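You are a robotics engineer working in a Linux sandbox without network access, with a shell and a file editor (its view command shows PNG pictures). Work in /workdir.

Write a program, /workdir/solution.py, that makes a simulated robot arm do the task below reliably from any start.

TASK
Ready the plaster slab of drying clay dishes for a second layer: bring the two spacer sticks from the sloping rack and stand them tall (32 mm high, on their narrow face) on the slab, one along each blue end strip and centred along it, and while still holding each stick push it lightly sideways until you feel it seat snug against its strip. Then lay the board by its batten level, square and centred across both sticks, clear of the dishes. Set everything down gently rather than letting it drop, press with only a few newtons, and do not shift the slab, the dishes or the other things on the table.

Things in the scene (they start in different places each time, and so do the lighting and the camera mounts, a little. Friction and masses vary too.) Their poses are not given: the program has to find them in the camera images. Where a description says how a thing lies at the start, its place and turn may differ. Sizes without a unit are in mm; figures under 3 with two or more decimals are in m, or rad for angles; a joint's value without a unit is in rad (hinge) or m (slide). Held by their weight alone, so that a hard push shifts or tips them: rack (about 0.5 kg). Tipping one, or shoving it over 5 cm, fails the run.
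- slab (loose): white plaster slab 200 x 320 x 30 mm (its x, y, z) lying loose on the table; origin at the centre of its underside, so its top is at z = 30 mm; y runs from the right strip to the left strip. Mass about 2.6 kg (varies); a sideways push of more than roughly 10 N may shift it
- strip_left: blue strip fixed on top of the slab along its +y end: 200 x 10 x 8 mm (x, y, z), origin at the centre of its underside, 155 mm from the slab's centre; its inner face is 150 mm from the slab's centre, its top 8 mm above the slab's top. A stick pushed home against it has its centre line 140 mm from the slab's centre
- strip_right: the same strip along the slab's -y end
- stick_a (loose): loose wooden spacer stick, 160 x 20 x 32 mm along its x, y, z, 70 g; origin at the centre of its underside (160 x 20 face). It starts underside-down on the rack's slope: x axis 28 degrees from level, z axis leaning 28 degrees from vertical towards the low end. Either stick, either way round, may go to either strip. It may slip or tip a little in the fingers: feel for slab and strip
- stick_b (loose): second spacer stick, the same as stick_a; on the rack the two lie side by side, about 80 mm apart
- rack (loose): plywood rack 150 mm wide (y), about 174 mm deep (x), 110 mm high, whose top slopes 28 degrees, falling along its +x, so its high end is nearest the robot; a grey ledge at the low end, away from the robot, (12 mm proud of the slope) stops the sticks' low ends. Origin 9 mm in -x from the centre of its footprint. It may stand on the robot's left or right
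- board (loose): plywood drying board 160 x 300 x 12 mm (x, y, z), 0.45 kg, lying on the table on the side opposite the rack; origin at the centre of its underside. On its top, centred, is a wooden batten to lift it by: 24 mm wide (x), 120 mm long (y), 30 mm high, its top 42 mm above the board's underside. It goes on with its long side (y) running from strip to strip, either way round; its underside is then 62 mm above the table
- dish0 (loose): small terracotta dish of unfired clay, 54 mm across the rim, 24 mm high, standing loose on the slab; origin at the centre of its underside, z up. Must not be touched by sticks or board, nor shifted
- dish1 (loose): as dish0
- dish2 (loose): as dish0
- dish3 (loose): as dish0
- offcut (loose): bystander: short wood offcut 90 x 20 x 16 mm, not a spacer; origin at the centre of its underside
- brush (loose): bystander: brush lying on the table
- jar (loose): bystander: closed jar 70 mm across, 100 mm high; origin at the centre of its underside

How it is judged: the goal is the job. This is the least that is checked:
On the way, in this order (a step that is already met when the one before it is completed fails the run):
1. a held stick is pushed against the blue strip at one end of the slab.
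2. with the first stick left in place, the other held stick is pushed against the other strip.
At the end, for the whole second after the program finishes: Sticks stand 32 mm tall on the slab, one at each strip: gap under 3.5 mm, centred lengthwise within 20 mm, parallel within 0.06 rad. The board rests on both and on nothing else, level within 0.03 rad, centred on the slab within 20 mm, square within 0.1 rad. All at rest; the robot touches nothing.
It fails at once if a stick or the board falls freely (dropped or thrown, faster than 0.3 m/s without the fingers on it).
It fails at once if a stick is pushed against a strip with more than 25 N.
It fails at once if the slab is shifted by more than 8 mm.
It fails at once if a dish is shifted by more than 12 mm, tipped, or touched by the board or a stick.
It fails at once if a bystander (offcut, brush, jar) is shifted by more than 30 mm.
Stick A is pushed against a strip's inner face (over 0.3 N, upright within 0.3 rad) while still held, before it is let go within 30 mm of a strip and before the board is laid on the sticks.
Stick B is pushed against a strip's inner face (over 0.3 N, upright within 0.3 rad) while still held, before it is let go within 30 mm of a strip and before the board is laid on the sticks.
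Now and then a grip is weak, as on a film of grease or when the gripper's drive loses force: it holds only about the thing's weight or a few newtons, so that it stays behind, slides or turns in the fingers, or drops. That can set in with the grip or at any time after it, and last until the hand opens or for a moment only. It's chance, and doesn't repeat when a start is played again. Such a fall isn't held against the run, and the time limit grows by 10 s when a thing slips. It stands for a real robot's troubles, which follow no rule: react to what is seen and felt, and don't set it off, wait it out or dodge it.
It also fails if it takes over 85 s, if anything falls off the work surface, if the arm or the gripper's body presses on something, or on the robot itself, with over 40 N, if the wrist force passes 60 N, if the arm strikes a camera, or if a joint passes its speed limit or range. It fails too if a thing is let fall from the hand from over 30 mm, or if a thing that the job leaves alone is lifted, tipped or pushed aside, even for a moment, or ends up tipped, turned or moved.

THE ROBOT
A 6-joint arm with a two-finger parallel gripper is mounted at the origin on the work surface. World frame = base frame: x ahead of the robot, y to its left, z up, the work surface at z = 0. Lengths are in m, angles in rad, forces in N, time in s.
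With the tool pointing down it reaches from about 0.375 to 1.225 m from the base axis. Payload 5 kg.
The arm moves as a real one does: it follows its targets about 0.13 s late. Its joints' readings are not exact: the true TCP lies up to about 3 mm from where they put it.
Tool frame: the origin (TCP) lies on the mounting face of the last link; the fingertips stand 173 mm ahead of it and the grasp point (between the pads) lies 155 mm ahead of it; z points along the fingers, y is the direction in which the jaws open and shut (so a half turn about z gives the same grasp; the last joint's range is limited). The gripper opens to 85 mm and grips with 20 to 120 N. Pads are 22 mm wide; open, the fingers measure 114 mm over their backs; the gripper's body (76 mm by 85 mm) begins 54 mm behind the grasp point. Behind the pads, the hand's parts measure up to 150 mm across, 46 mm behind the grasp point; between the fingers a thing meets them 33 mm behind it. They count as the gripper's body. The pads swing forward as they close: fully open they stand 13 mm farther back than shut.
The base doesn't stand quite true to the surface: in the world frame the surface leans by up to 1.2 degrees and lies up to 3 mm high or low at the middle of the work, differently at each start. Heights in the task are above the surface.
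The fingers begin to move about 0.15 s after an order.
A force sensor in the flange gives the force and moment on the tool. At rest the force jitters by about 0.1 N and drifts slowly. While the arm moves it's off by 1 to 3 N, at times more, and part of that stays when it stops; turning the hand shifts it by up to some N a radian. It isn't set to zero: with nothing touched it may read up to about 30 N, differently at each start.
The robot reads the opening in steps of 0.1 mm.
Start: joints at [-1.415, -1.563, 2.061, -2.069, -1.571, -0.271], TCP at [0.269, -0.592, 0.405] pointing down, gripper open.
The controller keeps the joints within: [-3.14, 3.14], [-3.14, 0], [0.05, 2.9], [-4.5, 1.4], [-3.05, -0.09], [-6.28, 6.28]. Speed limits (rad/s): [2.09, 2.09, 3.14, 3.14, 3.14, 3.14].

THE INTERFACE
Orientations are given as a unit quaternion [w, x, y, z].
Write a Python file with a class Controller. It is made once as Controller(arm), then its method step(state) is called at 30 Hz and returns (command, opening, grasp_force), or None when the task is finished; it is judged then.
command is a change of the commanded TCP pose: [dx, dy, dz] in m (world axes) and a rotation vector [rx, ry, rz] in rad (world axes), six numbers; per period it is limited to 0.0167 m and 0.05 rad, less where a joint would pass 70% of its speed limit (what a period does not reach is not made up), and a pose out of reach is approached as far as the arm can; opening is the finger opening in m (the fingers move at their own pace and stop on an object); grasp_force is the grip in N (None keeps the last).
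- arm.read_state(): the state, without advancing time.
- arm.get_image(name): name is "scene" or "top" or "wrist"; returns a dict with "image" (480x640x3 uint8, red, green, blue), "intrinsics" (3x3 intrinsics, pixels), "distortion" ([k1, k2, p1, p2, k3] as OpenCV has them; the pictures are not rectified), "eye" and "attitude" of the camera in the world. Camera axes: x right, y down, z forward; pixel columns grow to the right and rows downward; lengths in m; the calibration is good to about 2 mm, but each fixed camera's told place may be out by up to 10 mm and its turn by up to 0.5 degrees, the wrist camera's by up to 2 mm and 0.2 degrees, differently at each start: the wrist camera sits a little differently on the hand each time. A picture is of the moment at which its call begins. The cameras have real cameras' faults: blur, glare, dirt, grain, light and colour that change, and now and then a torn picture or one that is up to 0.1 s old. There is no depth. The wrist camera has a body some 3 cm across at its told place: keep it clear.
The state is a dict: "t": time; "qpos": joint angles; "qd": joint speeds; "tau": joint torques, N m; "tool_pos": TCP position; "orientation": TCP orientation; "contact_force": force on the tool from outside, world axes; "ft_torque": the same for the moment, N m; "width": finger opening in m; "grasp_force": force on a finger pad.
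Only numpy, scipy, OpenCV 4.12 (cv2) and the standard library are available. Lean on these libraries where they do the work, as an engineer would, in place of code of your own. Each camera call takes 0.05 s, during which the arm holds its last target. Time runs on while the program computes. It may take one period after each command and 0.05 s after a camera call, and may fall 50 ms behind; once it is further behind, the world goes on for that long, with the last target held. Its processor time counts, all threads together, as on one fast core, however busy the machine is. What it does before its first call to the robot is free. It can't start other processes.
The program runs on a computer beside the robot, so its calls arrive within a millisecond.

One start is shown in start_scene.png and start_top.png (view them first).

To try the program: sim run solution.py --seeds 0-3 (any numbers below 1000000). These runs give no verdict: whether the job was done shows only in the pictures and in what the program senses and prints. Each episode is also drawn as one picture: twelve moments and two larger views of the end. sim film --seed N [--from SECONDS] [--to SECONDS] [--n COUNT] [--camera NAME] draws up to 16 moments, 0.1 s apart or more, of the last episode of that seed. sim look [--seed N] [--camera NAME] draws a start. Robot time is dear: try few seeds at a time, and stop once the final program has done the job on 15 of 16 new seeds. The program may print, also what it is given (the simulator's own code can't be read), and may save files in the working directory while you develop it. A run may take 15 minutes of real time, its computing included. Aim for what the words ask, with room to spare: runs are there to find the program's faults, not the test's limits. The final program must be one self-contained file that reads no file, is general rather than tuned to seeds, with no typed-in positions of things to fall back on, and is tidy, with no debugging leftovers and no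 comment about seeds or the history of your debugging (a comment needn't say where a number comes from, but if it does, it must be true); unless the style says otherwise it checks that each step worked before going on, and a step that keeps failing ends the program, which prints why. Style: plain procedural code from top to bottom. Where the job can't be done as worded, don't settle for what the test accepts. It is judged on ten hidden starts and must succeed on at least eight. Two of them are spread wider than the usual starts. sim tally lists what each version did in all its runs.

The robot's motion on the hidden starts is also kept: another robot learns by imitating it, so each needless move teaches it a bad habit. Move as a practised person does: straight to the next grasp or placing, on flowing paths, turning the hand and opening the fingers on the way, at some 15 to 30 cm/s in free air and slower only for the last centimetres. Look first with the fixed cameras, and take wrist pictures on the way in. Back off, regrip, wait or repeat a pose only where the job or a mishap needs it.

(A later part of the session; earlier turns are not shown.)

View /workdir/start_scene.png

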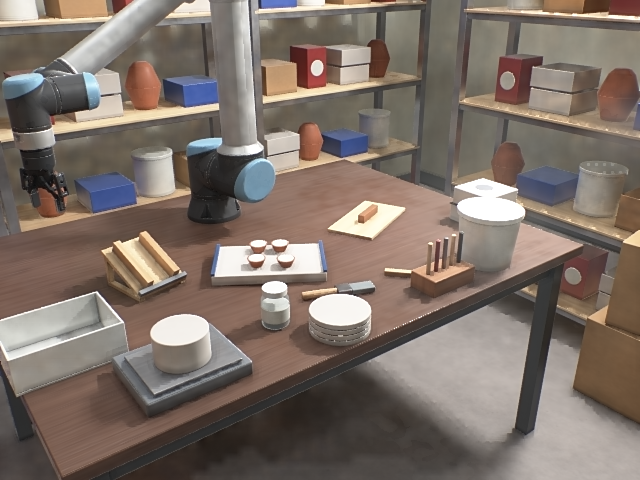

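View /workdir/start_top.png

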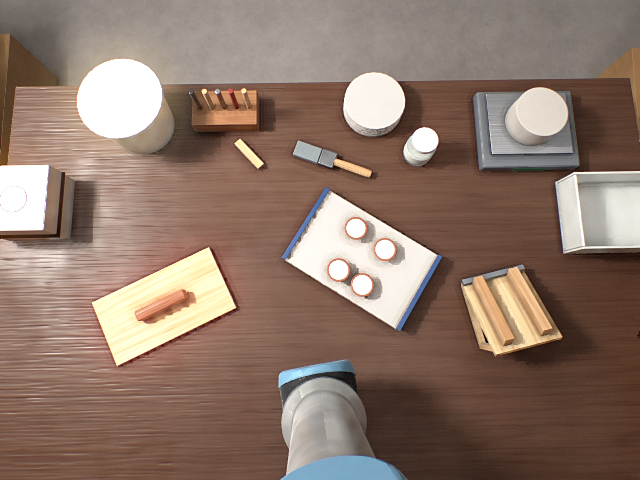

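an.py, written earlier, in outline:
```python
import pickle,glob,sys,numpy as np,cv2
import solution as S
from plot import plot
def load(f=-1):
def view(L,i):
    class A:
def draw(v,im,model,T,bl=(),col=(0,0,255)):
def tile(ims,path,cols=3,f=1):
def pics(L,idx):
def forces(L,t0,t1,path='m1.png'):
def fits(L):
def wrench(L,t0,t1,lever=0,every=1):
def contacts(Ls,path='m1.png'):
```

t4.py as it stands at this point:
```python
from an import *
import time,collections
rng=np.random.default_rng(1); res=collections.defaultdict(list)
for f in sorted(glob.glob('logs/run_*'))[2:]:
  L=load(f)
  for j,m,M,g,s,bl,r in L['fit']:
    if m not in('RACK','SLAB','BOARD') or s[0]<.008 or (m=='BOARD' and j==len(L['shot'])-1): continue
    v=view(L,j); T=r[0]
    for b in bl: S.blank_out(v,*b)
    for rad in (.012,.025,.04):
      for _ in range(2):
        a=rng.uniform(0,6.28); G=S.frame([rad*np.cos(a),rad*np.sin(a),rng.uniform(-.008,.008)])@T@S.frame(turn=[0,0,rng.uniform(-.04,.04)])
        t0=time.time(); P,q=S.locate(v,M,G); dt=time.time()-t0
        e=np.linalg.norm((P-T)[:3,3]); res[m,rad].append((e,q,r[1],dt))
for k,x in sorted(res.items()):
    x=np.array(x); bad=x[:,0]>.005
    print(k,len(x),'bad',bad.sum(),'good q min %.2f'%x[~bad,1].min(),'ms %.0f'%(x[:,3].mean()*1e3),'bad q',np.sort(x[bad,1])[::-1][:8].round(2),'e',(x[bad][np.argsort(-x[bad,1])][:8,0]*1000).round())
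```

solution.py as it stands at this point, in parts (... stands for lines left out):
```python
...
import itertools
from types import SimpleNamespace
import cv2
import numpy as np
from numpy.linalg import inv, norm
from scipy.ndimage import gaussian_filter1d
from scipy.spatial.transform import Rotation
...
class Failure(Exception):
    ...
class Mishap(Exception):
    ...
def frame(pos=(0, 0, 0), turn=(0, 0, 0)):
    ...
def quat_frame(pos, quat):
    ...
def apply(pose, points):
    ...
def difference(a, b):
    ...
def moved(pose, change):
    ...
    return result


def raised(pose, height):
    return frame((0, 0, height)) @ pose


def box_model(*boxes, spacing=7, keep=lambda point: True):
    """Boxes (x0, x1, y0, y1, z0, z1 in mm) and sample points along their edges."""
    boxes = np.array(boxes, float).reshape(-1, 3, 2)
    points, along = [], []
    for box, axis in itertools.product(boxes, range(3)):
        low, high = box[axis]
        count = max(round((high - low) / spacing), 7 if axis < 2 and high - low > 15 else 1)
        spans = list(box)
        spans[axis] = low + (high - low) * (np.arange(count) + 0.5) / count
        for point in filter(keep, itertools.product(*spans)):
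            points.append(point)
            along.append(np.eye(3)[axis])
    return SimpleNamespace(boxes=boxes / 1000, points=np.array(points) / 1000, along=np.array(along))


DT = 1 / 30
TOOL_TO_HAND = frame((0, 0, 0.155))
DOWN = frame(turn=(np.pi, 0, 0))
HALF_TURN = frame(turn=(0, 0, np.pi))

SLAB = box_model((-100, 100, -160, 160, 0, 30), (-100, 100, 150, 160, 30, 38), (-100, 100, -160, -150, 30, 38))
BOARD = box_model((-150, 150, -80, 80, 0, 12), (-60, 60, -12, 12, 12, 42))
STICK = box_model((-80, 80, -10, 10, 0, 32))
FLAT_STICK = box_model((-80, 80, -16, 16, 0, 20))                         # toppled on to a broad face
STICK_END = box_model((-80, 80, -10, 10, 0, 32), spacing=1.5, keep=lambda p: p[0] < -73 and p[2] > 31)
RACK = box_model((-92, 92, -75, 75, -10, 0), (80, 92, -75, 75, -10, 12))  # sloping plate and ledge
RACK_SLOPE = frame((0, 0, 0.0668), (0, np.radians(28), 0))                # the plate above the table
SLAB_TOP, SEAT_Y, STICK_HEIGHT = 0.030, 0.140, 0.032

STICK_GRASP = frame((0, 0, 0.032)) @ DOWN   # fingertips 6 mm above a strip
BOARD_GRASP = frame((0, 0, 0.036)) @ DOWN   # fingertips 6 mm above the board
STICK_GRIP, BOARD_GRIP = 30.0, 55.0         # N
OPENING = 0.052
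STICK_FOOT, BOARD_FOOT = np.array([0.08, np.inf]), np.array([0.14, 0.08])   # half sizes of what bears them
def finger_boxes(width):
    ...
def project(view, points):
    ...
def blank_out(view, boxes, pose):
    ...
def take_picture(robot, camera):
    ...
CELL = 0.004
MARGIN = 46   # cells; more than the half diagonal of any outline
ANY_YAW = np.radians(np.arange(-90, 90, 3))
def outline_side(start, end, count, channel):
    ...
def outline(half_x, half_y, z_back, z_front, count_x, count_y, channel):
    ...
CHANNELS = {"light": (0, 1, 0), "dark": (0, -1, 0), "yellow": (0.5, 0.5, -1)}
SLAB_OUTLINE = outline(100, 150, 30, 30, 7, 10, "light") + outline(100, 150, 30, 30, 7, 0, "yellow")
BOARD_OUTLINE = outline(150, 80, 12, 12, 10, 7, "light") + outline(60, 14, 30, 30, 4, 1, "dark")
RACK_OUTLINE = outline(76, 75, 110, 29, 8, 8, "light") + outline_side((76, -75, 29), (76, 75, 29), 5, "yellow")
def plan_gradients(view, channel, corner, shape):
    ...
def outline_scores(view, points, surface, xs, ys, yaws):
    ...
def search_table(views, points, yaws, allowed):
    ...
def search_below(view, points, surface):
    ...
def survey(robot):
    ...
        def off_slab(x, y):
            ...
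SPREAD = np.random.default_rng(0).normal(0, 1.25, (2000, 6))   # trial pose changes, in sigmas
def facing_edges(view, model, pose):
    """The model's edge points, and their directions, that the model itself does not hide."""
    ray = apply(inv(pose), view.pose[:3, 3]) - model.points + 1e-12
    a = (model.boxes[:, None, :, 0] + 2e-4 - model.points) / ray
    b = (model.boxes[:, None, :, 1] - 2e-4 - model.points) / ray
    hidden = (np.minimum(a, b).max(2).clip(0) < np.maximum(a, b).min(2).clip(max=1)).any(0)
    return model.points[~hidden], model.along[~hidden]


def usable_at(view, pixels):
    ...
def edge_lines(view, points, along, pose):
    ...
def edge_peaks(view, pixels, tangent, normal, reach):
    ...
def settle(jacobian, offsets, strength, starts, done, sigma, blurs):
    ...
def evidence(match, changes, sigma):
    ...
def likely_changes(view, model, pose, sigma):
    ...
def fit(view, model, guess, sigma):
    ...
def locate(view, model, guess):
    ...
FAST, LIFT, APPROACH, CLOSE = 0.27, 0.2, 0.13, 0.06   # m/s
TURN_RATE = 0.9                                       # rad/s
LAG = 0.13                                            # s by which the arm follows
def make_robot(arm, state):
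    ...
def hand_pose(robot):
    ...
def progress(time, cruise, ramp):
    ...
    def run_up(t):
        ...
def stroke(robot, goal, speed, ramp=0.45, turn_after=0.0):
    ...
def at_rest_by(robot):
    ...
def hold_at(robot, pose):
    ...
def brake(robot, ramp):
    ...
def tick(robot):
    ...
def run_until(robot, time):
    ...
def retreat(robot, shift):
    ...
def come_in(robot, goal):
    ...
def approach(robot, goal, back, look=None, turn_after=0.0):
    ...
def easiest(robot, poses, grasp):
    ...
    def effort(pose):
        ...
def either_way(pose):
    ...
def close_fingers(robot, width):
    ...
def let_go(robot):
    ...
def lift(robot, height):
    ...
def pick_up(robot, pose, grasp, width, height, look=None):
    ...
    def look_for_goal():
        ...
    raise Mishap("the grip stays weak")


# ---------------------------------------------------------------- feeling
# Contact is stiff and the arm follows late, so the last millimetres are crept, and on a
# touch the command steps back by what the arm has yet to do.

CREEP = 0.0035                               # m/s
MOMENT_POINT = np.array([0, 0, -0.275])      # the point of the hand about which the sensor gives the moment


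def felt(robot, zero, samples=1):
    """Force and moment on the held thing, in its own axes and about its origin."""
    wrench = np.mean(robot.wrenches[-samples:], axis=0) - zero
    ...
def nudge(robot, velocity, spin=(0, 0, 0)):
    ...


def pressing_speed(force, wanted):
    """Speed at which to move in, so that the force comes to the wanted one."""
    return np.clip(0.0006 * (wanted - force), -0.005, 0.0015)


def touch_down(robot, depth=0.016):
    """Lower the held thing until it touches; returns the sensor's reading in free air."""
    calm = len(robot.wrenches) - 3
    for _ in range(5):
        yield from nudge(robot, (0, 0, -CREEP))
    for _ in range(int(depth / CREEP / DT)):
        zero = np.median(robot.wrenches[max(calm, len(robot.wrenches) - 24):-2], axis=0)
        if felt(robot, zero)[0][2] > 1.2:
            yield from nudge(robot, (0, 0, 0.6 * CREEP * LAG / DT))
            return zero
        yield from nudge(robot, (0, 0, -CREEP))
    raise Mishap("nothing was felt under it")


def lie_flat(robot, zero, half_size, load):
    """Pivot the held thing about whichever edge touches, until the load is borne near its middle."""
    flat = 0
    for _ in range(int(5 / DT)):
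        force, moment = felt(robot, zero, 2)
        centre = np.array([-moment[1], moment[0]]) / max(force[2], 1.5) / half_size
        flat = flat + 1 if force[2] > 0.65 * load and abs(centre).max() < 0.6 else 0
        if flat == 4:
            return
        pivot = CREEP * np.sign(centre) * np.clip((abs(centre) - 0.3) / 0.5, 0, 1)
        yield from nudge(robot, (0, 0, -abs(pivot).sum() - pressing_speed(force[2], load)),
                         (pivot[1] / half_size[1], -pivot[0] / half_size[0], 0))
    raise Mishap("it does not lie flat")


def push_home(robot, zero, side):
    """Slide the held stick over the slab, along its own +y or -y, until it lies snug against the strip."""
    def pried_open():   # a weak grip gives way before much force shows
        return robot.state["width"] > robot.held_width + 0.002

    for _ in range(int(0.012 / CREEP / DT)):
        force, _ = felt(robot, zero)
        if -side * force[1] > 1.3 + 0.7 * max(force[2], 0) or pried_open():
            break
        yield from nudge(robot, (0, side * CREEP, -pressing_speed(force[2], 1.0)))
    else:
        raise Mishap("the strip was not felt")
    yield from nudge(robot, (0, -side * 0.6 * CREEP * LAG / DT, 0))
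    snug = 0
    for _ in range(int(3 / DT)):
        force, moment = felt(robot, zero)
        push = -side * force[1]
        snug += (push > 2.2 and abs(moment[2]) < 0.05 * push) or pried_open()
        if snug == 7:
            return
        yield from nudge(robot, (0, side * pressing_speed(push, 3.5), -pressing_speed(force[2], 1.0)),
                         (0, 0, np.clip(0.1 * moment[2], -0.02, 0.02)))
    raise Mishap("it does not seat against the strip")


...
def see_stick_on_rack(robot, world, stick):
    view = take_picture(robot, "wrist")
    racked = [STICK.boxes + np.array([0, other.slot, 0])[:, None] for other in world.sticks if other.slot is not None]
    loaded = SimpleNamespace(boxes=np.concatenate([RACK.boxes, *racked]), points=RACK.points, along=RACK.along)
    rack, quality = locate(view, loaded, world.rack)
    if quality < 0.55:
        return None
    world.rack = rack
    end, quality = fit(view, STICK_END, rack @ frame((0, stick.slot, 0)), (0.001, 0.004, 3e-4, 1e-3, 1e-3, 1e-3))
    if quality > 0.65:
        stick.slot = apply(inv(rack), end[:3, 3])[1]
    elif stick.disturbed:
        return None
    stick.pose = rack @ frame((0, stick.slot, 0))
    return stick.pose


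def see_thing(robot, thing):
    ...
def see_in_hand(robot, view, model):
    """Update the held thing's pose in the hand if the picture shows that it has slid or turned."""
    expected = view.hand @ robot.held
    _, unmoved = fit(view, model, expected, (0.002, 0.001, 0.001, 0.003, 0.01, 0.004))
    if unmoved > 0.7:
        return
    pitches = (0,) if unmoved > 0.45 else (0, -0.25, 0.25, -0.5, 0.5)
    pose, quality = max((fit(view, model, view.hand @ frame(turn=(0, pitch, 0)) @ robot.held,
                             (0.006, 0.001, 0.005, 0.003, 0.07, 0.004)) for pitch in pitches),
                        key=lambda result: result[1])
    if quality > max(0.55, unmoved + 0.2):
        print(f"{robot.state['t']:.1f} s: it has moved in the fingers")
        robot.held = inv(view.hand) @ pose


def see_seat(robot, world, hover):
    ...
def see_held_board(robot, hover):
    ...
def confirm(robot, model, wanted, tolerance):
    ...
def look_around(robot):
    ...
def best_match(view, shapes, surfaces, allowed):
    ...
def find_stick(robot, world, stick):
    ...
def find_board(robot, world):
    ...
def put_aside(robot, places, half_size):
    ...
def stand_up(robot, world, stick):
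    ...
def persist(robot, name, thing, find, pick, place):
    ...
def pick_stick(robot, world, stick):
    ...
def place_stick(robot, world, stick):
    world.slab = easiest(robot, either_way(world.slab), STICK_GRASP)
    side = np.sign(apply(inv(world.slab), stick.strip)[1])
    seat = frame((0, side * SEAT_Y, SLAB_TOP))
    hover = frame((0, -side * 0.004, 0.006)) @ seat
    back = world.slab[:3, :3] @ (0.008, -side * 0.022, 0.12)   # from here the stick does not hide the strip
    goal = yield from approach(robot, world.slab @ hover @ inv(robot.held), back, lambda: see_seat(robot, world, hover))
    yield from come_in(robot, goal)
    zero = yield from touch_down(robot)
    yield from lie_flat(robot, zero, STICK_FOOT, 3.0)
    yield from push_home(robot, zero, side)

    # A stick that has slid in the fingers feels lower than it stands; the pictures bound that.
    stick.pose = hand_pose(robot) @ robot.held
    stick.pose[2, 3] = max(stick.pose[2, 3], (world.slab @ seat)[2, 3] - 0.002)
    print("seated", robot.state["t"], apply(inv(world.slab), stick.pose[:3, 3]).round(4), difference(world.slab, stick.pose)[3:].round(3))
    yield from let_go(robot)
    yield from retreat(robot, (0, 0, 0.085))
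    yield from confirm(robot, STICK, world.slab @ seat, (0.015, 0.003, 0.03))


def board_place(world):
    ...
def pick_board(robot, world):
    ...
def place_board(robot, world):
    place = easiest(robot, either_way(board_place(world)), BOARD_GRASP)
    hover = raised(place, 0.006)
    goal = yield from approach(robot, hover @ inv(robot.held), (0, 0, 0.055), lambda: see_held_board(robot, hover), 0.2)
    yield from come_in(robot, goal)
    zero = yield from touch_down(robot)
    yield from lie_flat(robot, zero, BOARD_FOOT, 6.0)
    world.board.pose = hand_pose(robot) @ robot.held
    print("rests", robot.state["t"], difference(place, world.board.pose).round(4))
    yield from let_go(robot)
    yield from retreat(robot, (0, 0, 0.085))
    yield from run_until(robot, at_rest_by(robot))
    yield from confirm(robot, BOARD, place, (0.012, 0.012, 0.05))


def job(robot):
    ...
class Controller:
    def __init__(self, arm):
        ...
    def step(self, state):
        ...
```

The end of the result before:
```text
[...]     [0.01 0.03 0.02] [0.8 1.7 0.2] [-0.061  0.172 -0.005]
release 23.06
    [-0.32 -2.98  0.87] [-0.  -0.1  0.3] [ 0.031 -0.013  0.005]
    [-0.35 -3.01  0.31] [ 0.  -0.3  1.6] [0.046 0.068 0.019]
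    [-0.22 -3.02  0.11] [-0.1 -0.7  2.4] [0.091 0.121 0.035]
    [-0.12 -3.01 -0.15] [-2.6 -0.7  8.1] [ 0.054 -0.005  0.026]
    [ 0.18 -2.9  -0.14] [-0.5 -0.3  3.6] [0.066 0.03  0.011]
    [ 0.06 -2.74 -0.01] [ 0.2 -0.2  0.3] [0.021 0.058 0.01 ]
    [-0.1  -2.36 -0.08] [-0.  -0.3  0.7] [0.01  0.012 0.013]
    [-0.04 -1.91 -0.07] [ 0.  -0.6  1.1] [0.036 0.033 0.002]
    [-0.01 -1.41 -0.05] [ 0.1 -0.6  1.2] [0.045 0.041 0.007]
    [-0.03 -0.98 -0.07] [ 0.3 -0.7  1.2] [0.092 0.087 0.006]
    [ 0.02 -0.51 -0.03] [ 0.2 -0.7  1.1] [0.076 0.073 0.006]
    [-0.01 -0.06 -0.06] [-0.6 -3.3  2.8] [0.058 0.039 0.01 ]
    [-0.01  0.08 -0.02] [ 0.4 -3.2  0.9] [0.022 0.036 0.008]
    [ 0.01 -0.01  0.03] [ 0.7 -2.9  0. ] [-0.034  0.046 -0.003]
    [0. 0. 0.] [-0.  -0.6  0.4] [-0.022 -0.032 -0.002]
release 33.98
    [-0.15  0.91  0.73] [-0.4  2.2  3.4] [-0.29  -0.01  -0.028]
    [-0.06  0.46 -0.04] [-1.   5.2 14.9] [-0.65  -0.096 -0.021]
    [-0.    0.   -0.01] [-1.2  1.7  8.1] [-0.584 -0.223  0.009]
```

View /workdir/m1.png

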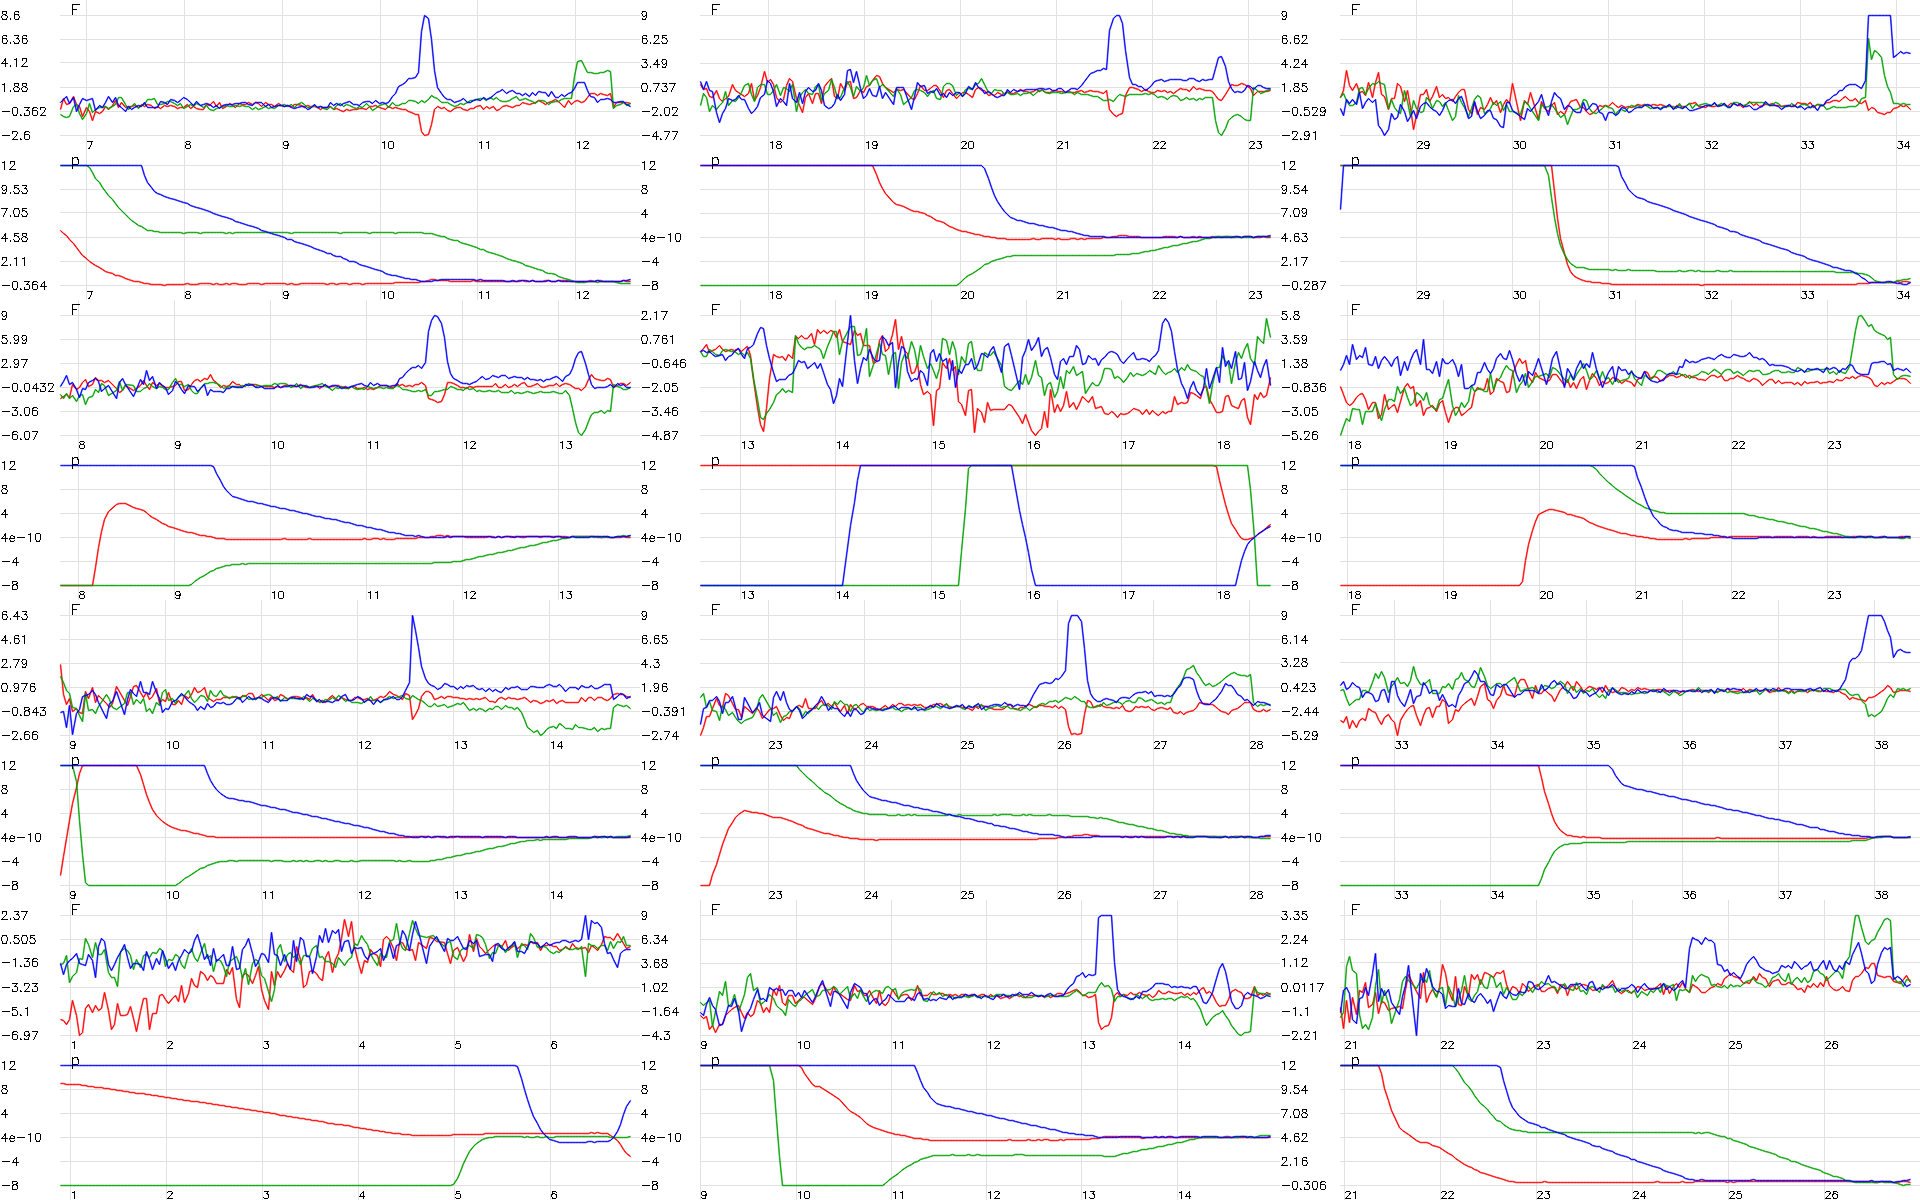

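```bash
cd /workdir; python3 -c "
from an import *
a,b=load(-2),load(-1); tile(pics(a,[2,3,8,5,6])+pics(b,[4,5,6,13]),'m2.png')
"
```

View /workdir/m2.png

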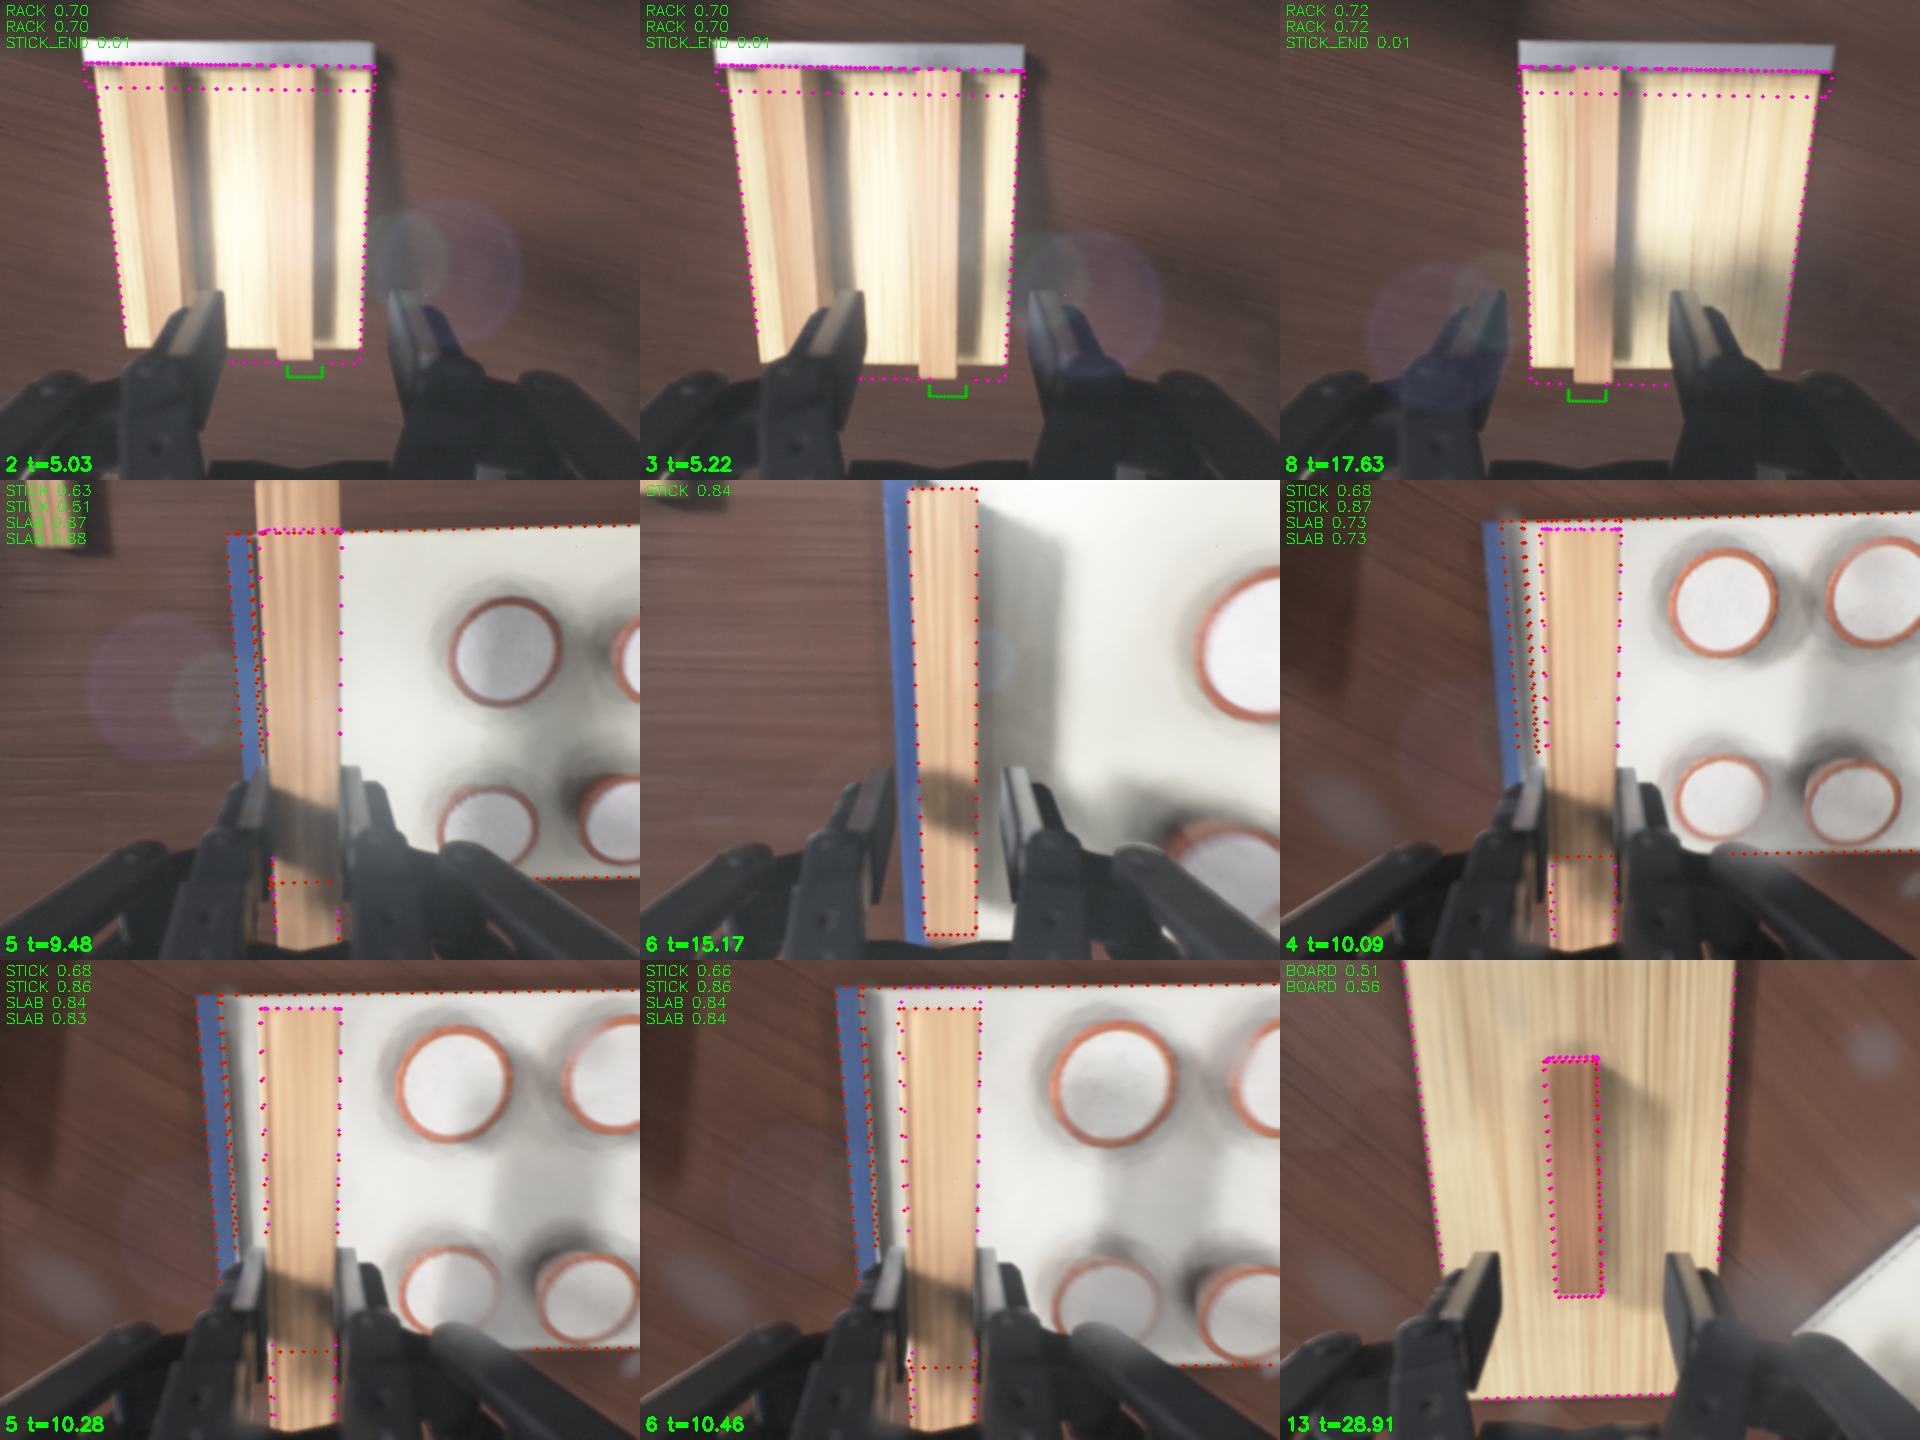

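```bash
cd /workdir; python3 - <<'E'
s=open('solution.py').read()
a=s.index('def box_model'); b=s.index('DT = 1 / 30')
s=s[:a]+'''def box_model(*boxes, spacing=7, keep=lambda point: True):
    """Boxes (x0, x1, y0, y1, z0, z1 in mm) and points along their edges.

    Each point has its edge's direction, and the outward normals of the two faces that
    meet there, scaled by the breadth of the face.
    """
    boxes = np.array(boxes, float).reshape(-1, 3, 2)
    points, along, faces = [], [], []
    for box, (axis, u, v) in itertools.product(boxes, ((0, 1, 2), (1, 0, 2), (2, 0, 1))):
        size, middle = box[:, 1] - box[:, 0], box.mean(1)
        count = max(round(size[axis] / spacing), 7 if axis < 2 and size[axis] > 15 else 1)
        spans = list(box)
        spans[axis] = box[axis, 0] + size[axis] * (np.arange(count) + 0.5) / count
        for point in filter(keep, itertools.product(*spans)):
            outward = np.diag(np.sign(point - middle))
            points.append(point)
            along.append(np.eye(3)[axis])
            faces.append((outward[u] * size[v], outward[v] * size[u]))
    return SimpleNamespace(boxes=boxes / 1000, points=np.array(points) / 1000, along=np.array(along),
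                           faces=np.array(faces) / 1000)


'''+s[b:]
s=s.replace('''    """The model's edge points, and their directions, that the model itself does not hide."""''','''    """Edge points, and their directions, that are not hidden by the model or on a face seen edge-on."""''')
s=s.replace('''    return model.points[~hidden], model.along[~hidden]
''','''    breadth = view.K[0, 0] * np.einsum("nfk,nk->nf", model.faces, ray).max(1) / (ray ** 2).sum(1)
    keep = ~hidden & (breadth > 4)
    return model.points[keep], model.along[keep]
''')
s=s.replace("RACK = box_model((-92, 92, -75, 75, -10, 0),","RACK = box_model((-92, 80, -75, 75, -10, 0),")
s=s.replace("loaded = SimpleNamespace(boxes=np.concatenate([RACK.boxes, *racked]), points=RACK.points, along=RACK.along)","loaded = SimpleNamespace(**{**vars(RACK), \"boxes\": np.concatenate([RACK.boxes, *racked])})")
a=s.index('def lie_flat'); b=s.index('def push_home')
s=s[:a]+'''def lie_flat(robot, zero, half_size, load):
    """Pivot the held thing about whichever edge touches, until the load is borne near its middle."""
    flat = 0
    for count in range(int(6 / DT)):
        force, moment = felt(robot, zero, 2)
        centre = np.array([-moment[1], moment[0]]) / max(force[2], 1.5) / half_size
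        flat = flat + 1 if force[2] > 0.65 * load and abs(centre).max() < 0.6 else 0
        if flat == 3:
            return
        most = 0.0014 if count * DT < 1.5 else CREEP
        pivot = most * np.sign(centre) * np.clip((abs(centre) - 0.3) / 0.5, 0, 1)
        down = min(abs(pivot).sum() + pressing_speed(force[2], load), most * max(1, load / 4))
        yield from nudge(robot, (0, 0, -down), (pivot[1] / half_size[1], -pivot[0] / half_size[0], 0))
    raise Mishap("it does not lie flat")


'''+s[b:]
s=s.replace("CREEP = 0.0035 ","CREEP = 0.003  ").replace("0.0006 * (wanted - force), -0.005, 0.0015","0.0006 * (wanted - force), -0.005, 0.002")
s=s.replace("(0, -side * 0.004, 0.006)","(0, -side * 0.004, 0.005)").replace("raised(place, 0.006)","raised(place, 0.0035)").replace("depth=0.016","depth=0.018")
s=s.replace('''    # A stick that has slid in the fingers feels lower than it stands; the pictures bound that.
    stick.pose = hand_pose(robot) @ robot.held
    stick.pose[2, 3] = max(stick.pose[2, 3], (world.slab @ seat)[2, 3] - 0.002)
    print("seated", robot.state["t"], apply(inv(world.slab), stick.pose[:3, 3]).round(4), difference(world.slab, stick.pose)[3:].round(3))
''','''    # The felt height is wrong if the stick has slid in the fingers; the pictures bound it.
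    stick.pose = hand_pose(robot) @ robot.held
    print("seated", robot.state["t"], apply(inv(world.slab), stick.pose[:3, 3]).round(4), difference(world.slab, stick.pose)[3:].round(3))
    seen_height = (world.slab @ seat)[2, 3]
    stick.pose[2, 3] = np.clip(stick.pose[2, 3], seen_height - 0.002, seen_height + 0.003)
''')
s=s.replace('''        robot.held = inv(view.hand) @ pose
''','''        depth = robot.held[2, 3]
        robot.held = inv(view.hand) @ pose
        robot.held[2, 3] = max(robot.held[2, 3], depth)   # its weight can only have drawn it outwards
''')
open('solution.py','w').write(s)
E
cat > t4.py <<'E'
from an import *
import time,collections
rng=np.random.default_rng(1); res=collections.defaultdict(list); bads=[]
first=int(sys.argv[1]) if len(sys.argv)>1 else 2
for f in sorted(glob.glob('logs/run_*'))[first:]:
  L=load(f); seen=set()
  for j,m,M,g,s,bl,r in L['fit']:
    if m not in('RACK','SLAB','BOARD') or s[0]<.008 or (m=='BOARD' and j==len(L['shot'])-1) or (j,m) in seen: continue
    seen.add((j,m)); v=view(L,j)
    if m=='RACK': M=S.SimpleNamespace(**{**vars(S.RACK),'boxes':np.concatenate([S.RACK.boxes,M.boxes[2:]]+[b[0]+np.array([0,(np.linalg.inv(g)@b[1])[1,3],0])[:,None] for b in bl])})
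    else: M=getattr(S,m)
    if m=='SLAB': S.blank_out(v,S.STICK.boxes+(-.0015,.0015),v.hand@np.linalg.inv(S.STICK_GRASP))
    T,q0=S.locate(v,M,g)
    if np.linalg.norm((T-r[0])[:3,3])>.003: print('changed',f,j,m,(T-r[0])[:3,3],round(q0,2),round(r[1],2))
    for rad in (.012,.025):
      for _ in range(2):
        a=rng.uniform(0,6.28); G=S.frame([rad*np.cos(a),rad*np.sin(a),rng.uniform(-.008,.008)])@T@S.frame(turn=[0,0,rng.uniform(-.04,.04)])
        t0=time.time(); P,q=S.locate(v,M,G); dt=time.time()-t0
        e=np.linalg.norm((P-T)[:3,3]); res[m,rad].append((e,q,q0,dt))
        if e>.005 and not any(b[0]==(f,j) for b in bads):
            im=v.image[:,:,::-1].astype(np.uint8).copy(); draw(v,im,M,T,col=(0,200,0)); draw(v,im,M,P); cv2.putText(im,f'{f[-14:]} {j} {q0:.2f} {q:.2f} {((P-T)[:3,3]*1000).round()}',(5,470),0,.6,(0,255,255),2); bads.append(((f,j),im))
for k,x in sorted(res.items()):
    x=np.array(x); bad=x[:,0]>.005
    print(k,len(x),'bad',bad.sum(),'good q min %.2f'%x[~bad,1].min(),'ms %.0f'%(x[:,3].mean()*1e3),'bad q',np.sort(x[bad,1])[::-1][:8].round(2),'e',(x[bad][np.argsort(-x[bad,1])][:8,0]*1000).round())
if bads: tile([b[1] for b in bads[:9]],'m2.png')
E
OMP_NUM_THREADS=1 python3 t4.py
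```

View /workdir/m2.png

```text
changed logs/run_1799215453.4700.pkl 4 SLAB [-0.0033  0.0014 -0.0054] 0.58 0.81
changed logs/run_1799215453.4700.pkl 5 SLAB [ 0.005  -0.0016  0.0073] 0.88 0.79
changed logs/run_1799216036.4085.pkl 2 RACK [ 0.0098  0.0035 -0.0053] 0.87 0.7
changed logs/run_1799216036.4085.pkl 3 RACK [ 0.0098  0.0034 -0.0053] 0.88 0.7
changed logs/run_1799216036.4085.pkl 7 RACK [ 0.0098  0.0034 -0.0059] 0.91 0.72
changed logs/run_1799216036.4085.pkl 8 RACK [ 0.0099  0.0034 -0.0056] 0.92 0.72
changed logs/run_1799216036.5577.pkl 4 SLAB [-0.0052  0.0085 -0.0003] 0.79 0.73
('BOARD', 0.012) 38 bad 0 good q min 0.62 ms 48 bad q [] e []
('BOARD', 0.025) 38 bad 0 good q min 0.62 ms 52 bad q [] e []
('RACK', 0.012) 78 bad 0 good q min 0.74 ms 43 bad q [] e []
('RACK', 0.025) 78 bad 0 good q min 0.74 ms 43 bad q [] e []
('SLAB', 0.012) 74 bad 4 good q min 0.59 ms 43 bad q [0.89 0.86 0.86 0.85] e [ 7. 11. 11. 14.]
('SLAB', 0.025) 74 bad 0 good q min 0.58 ms 44 bad q [] e []
```

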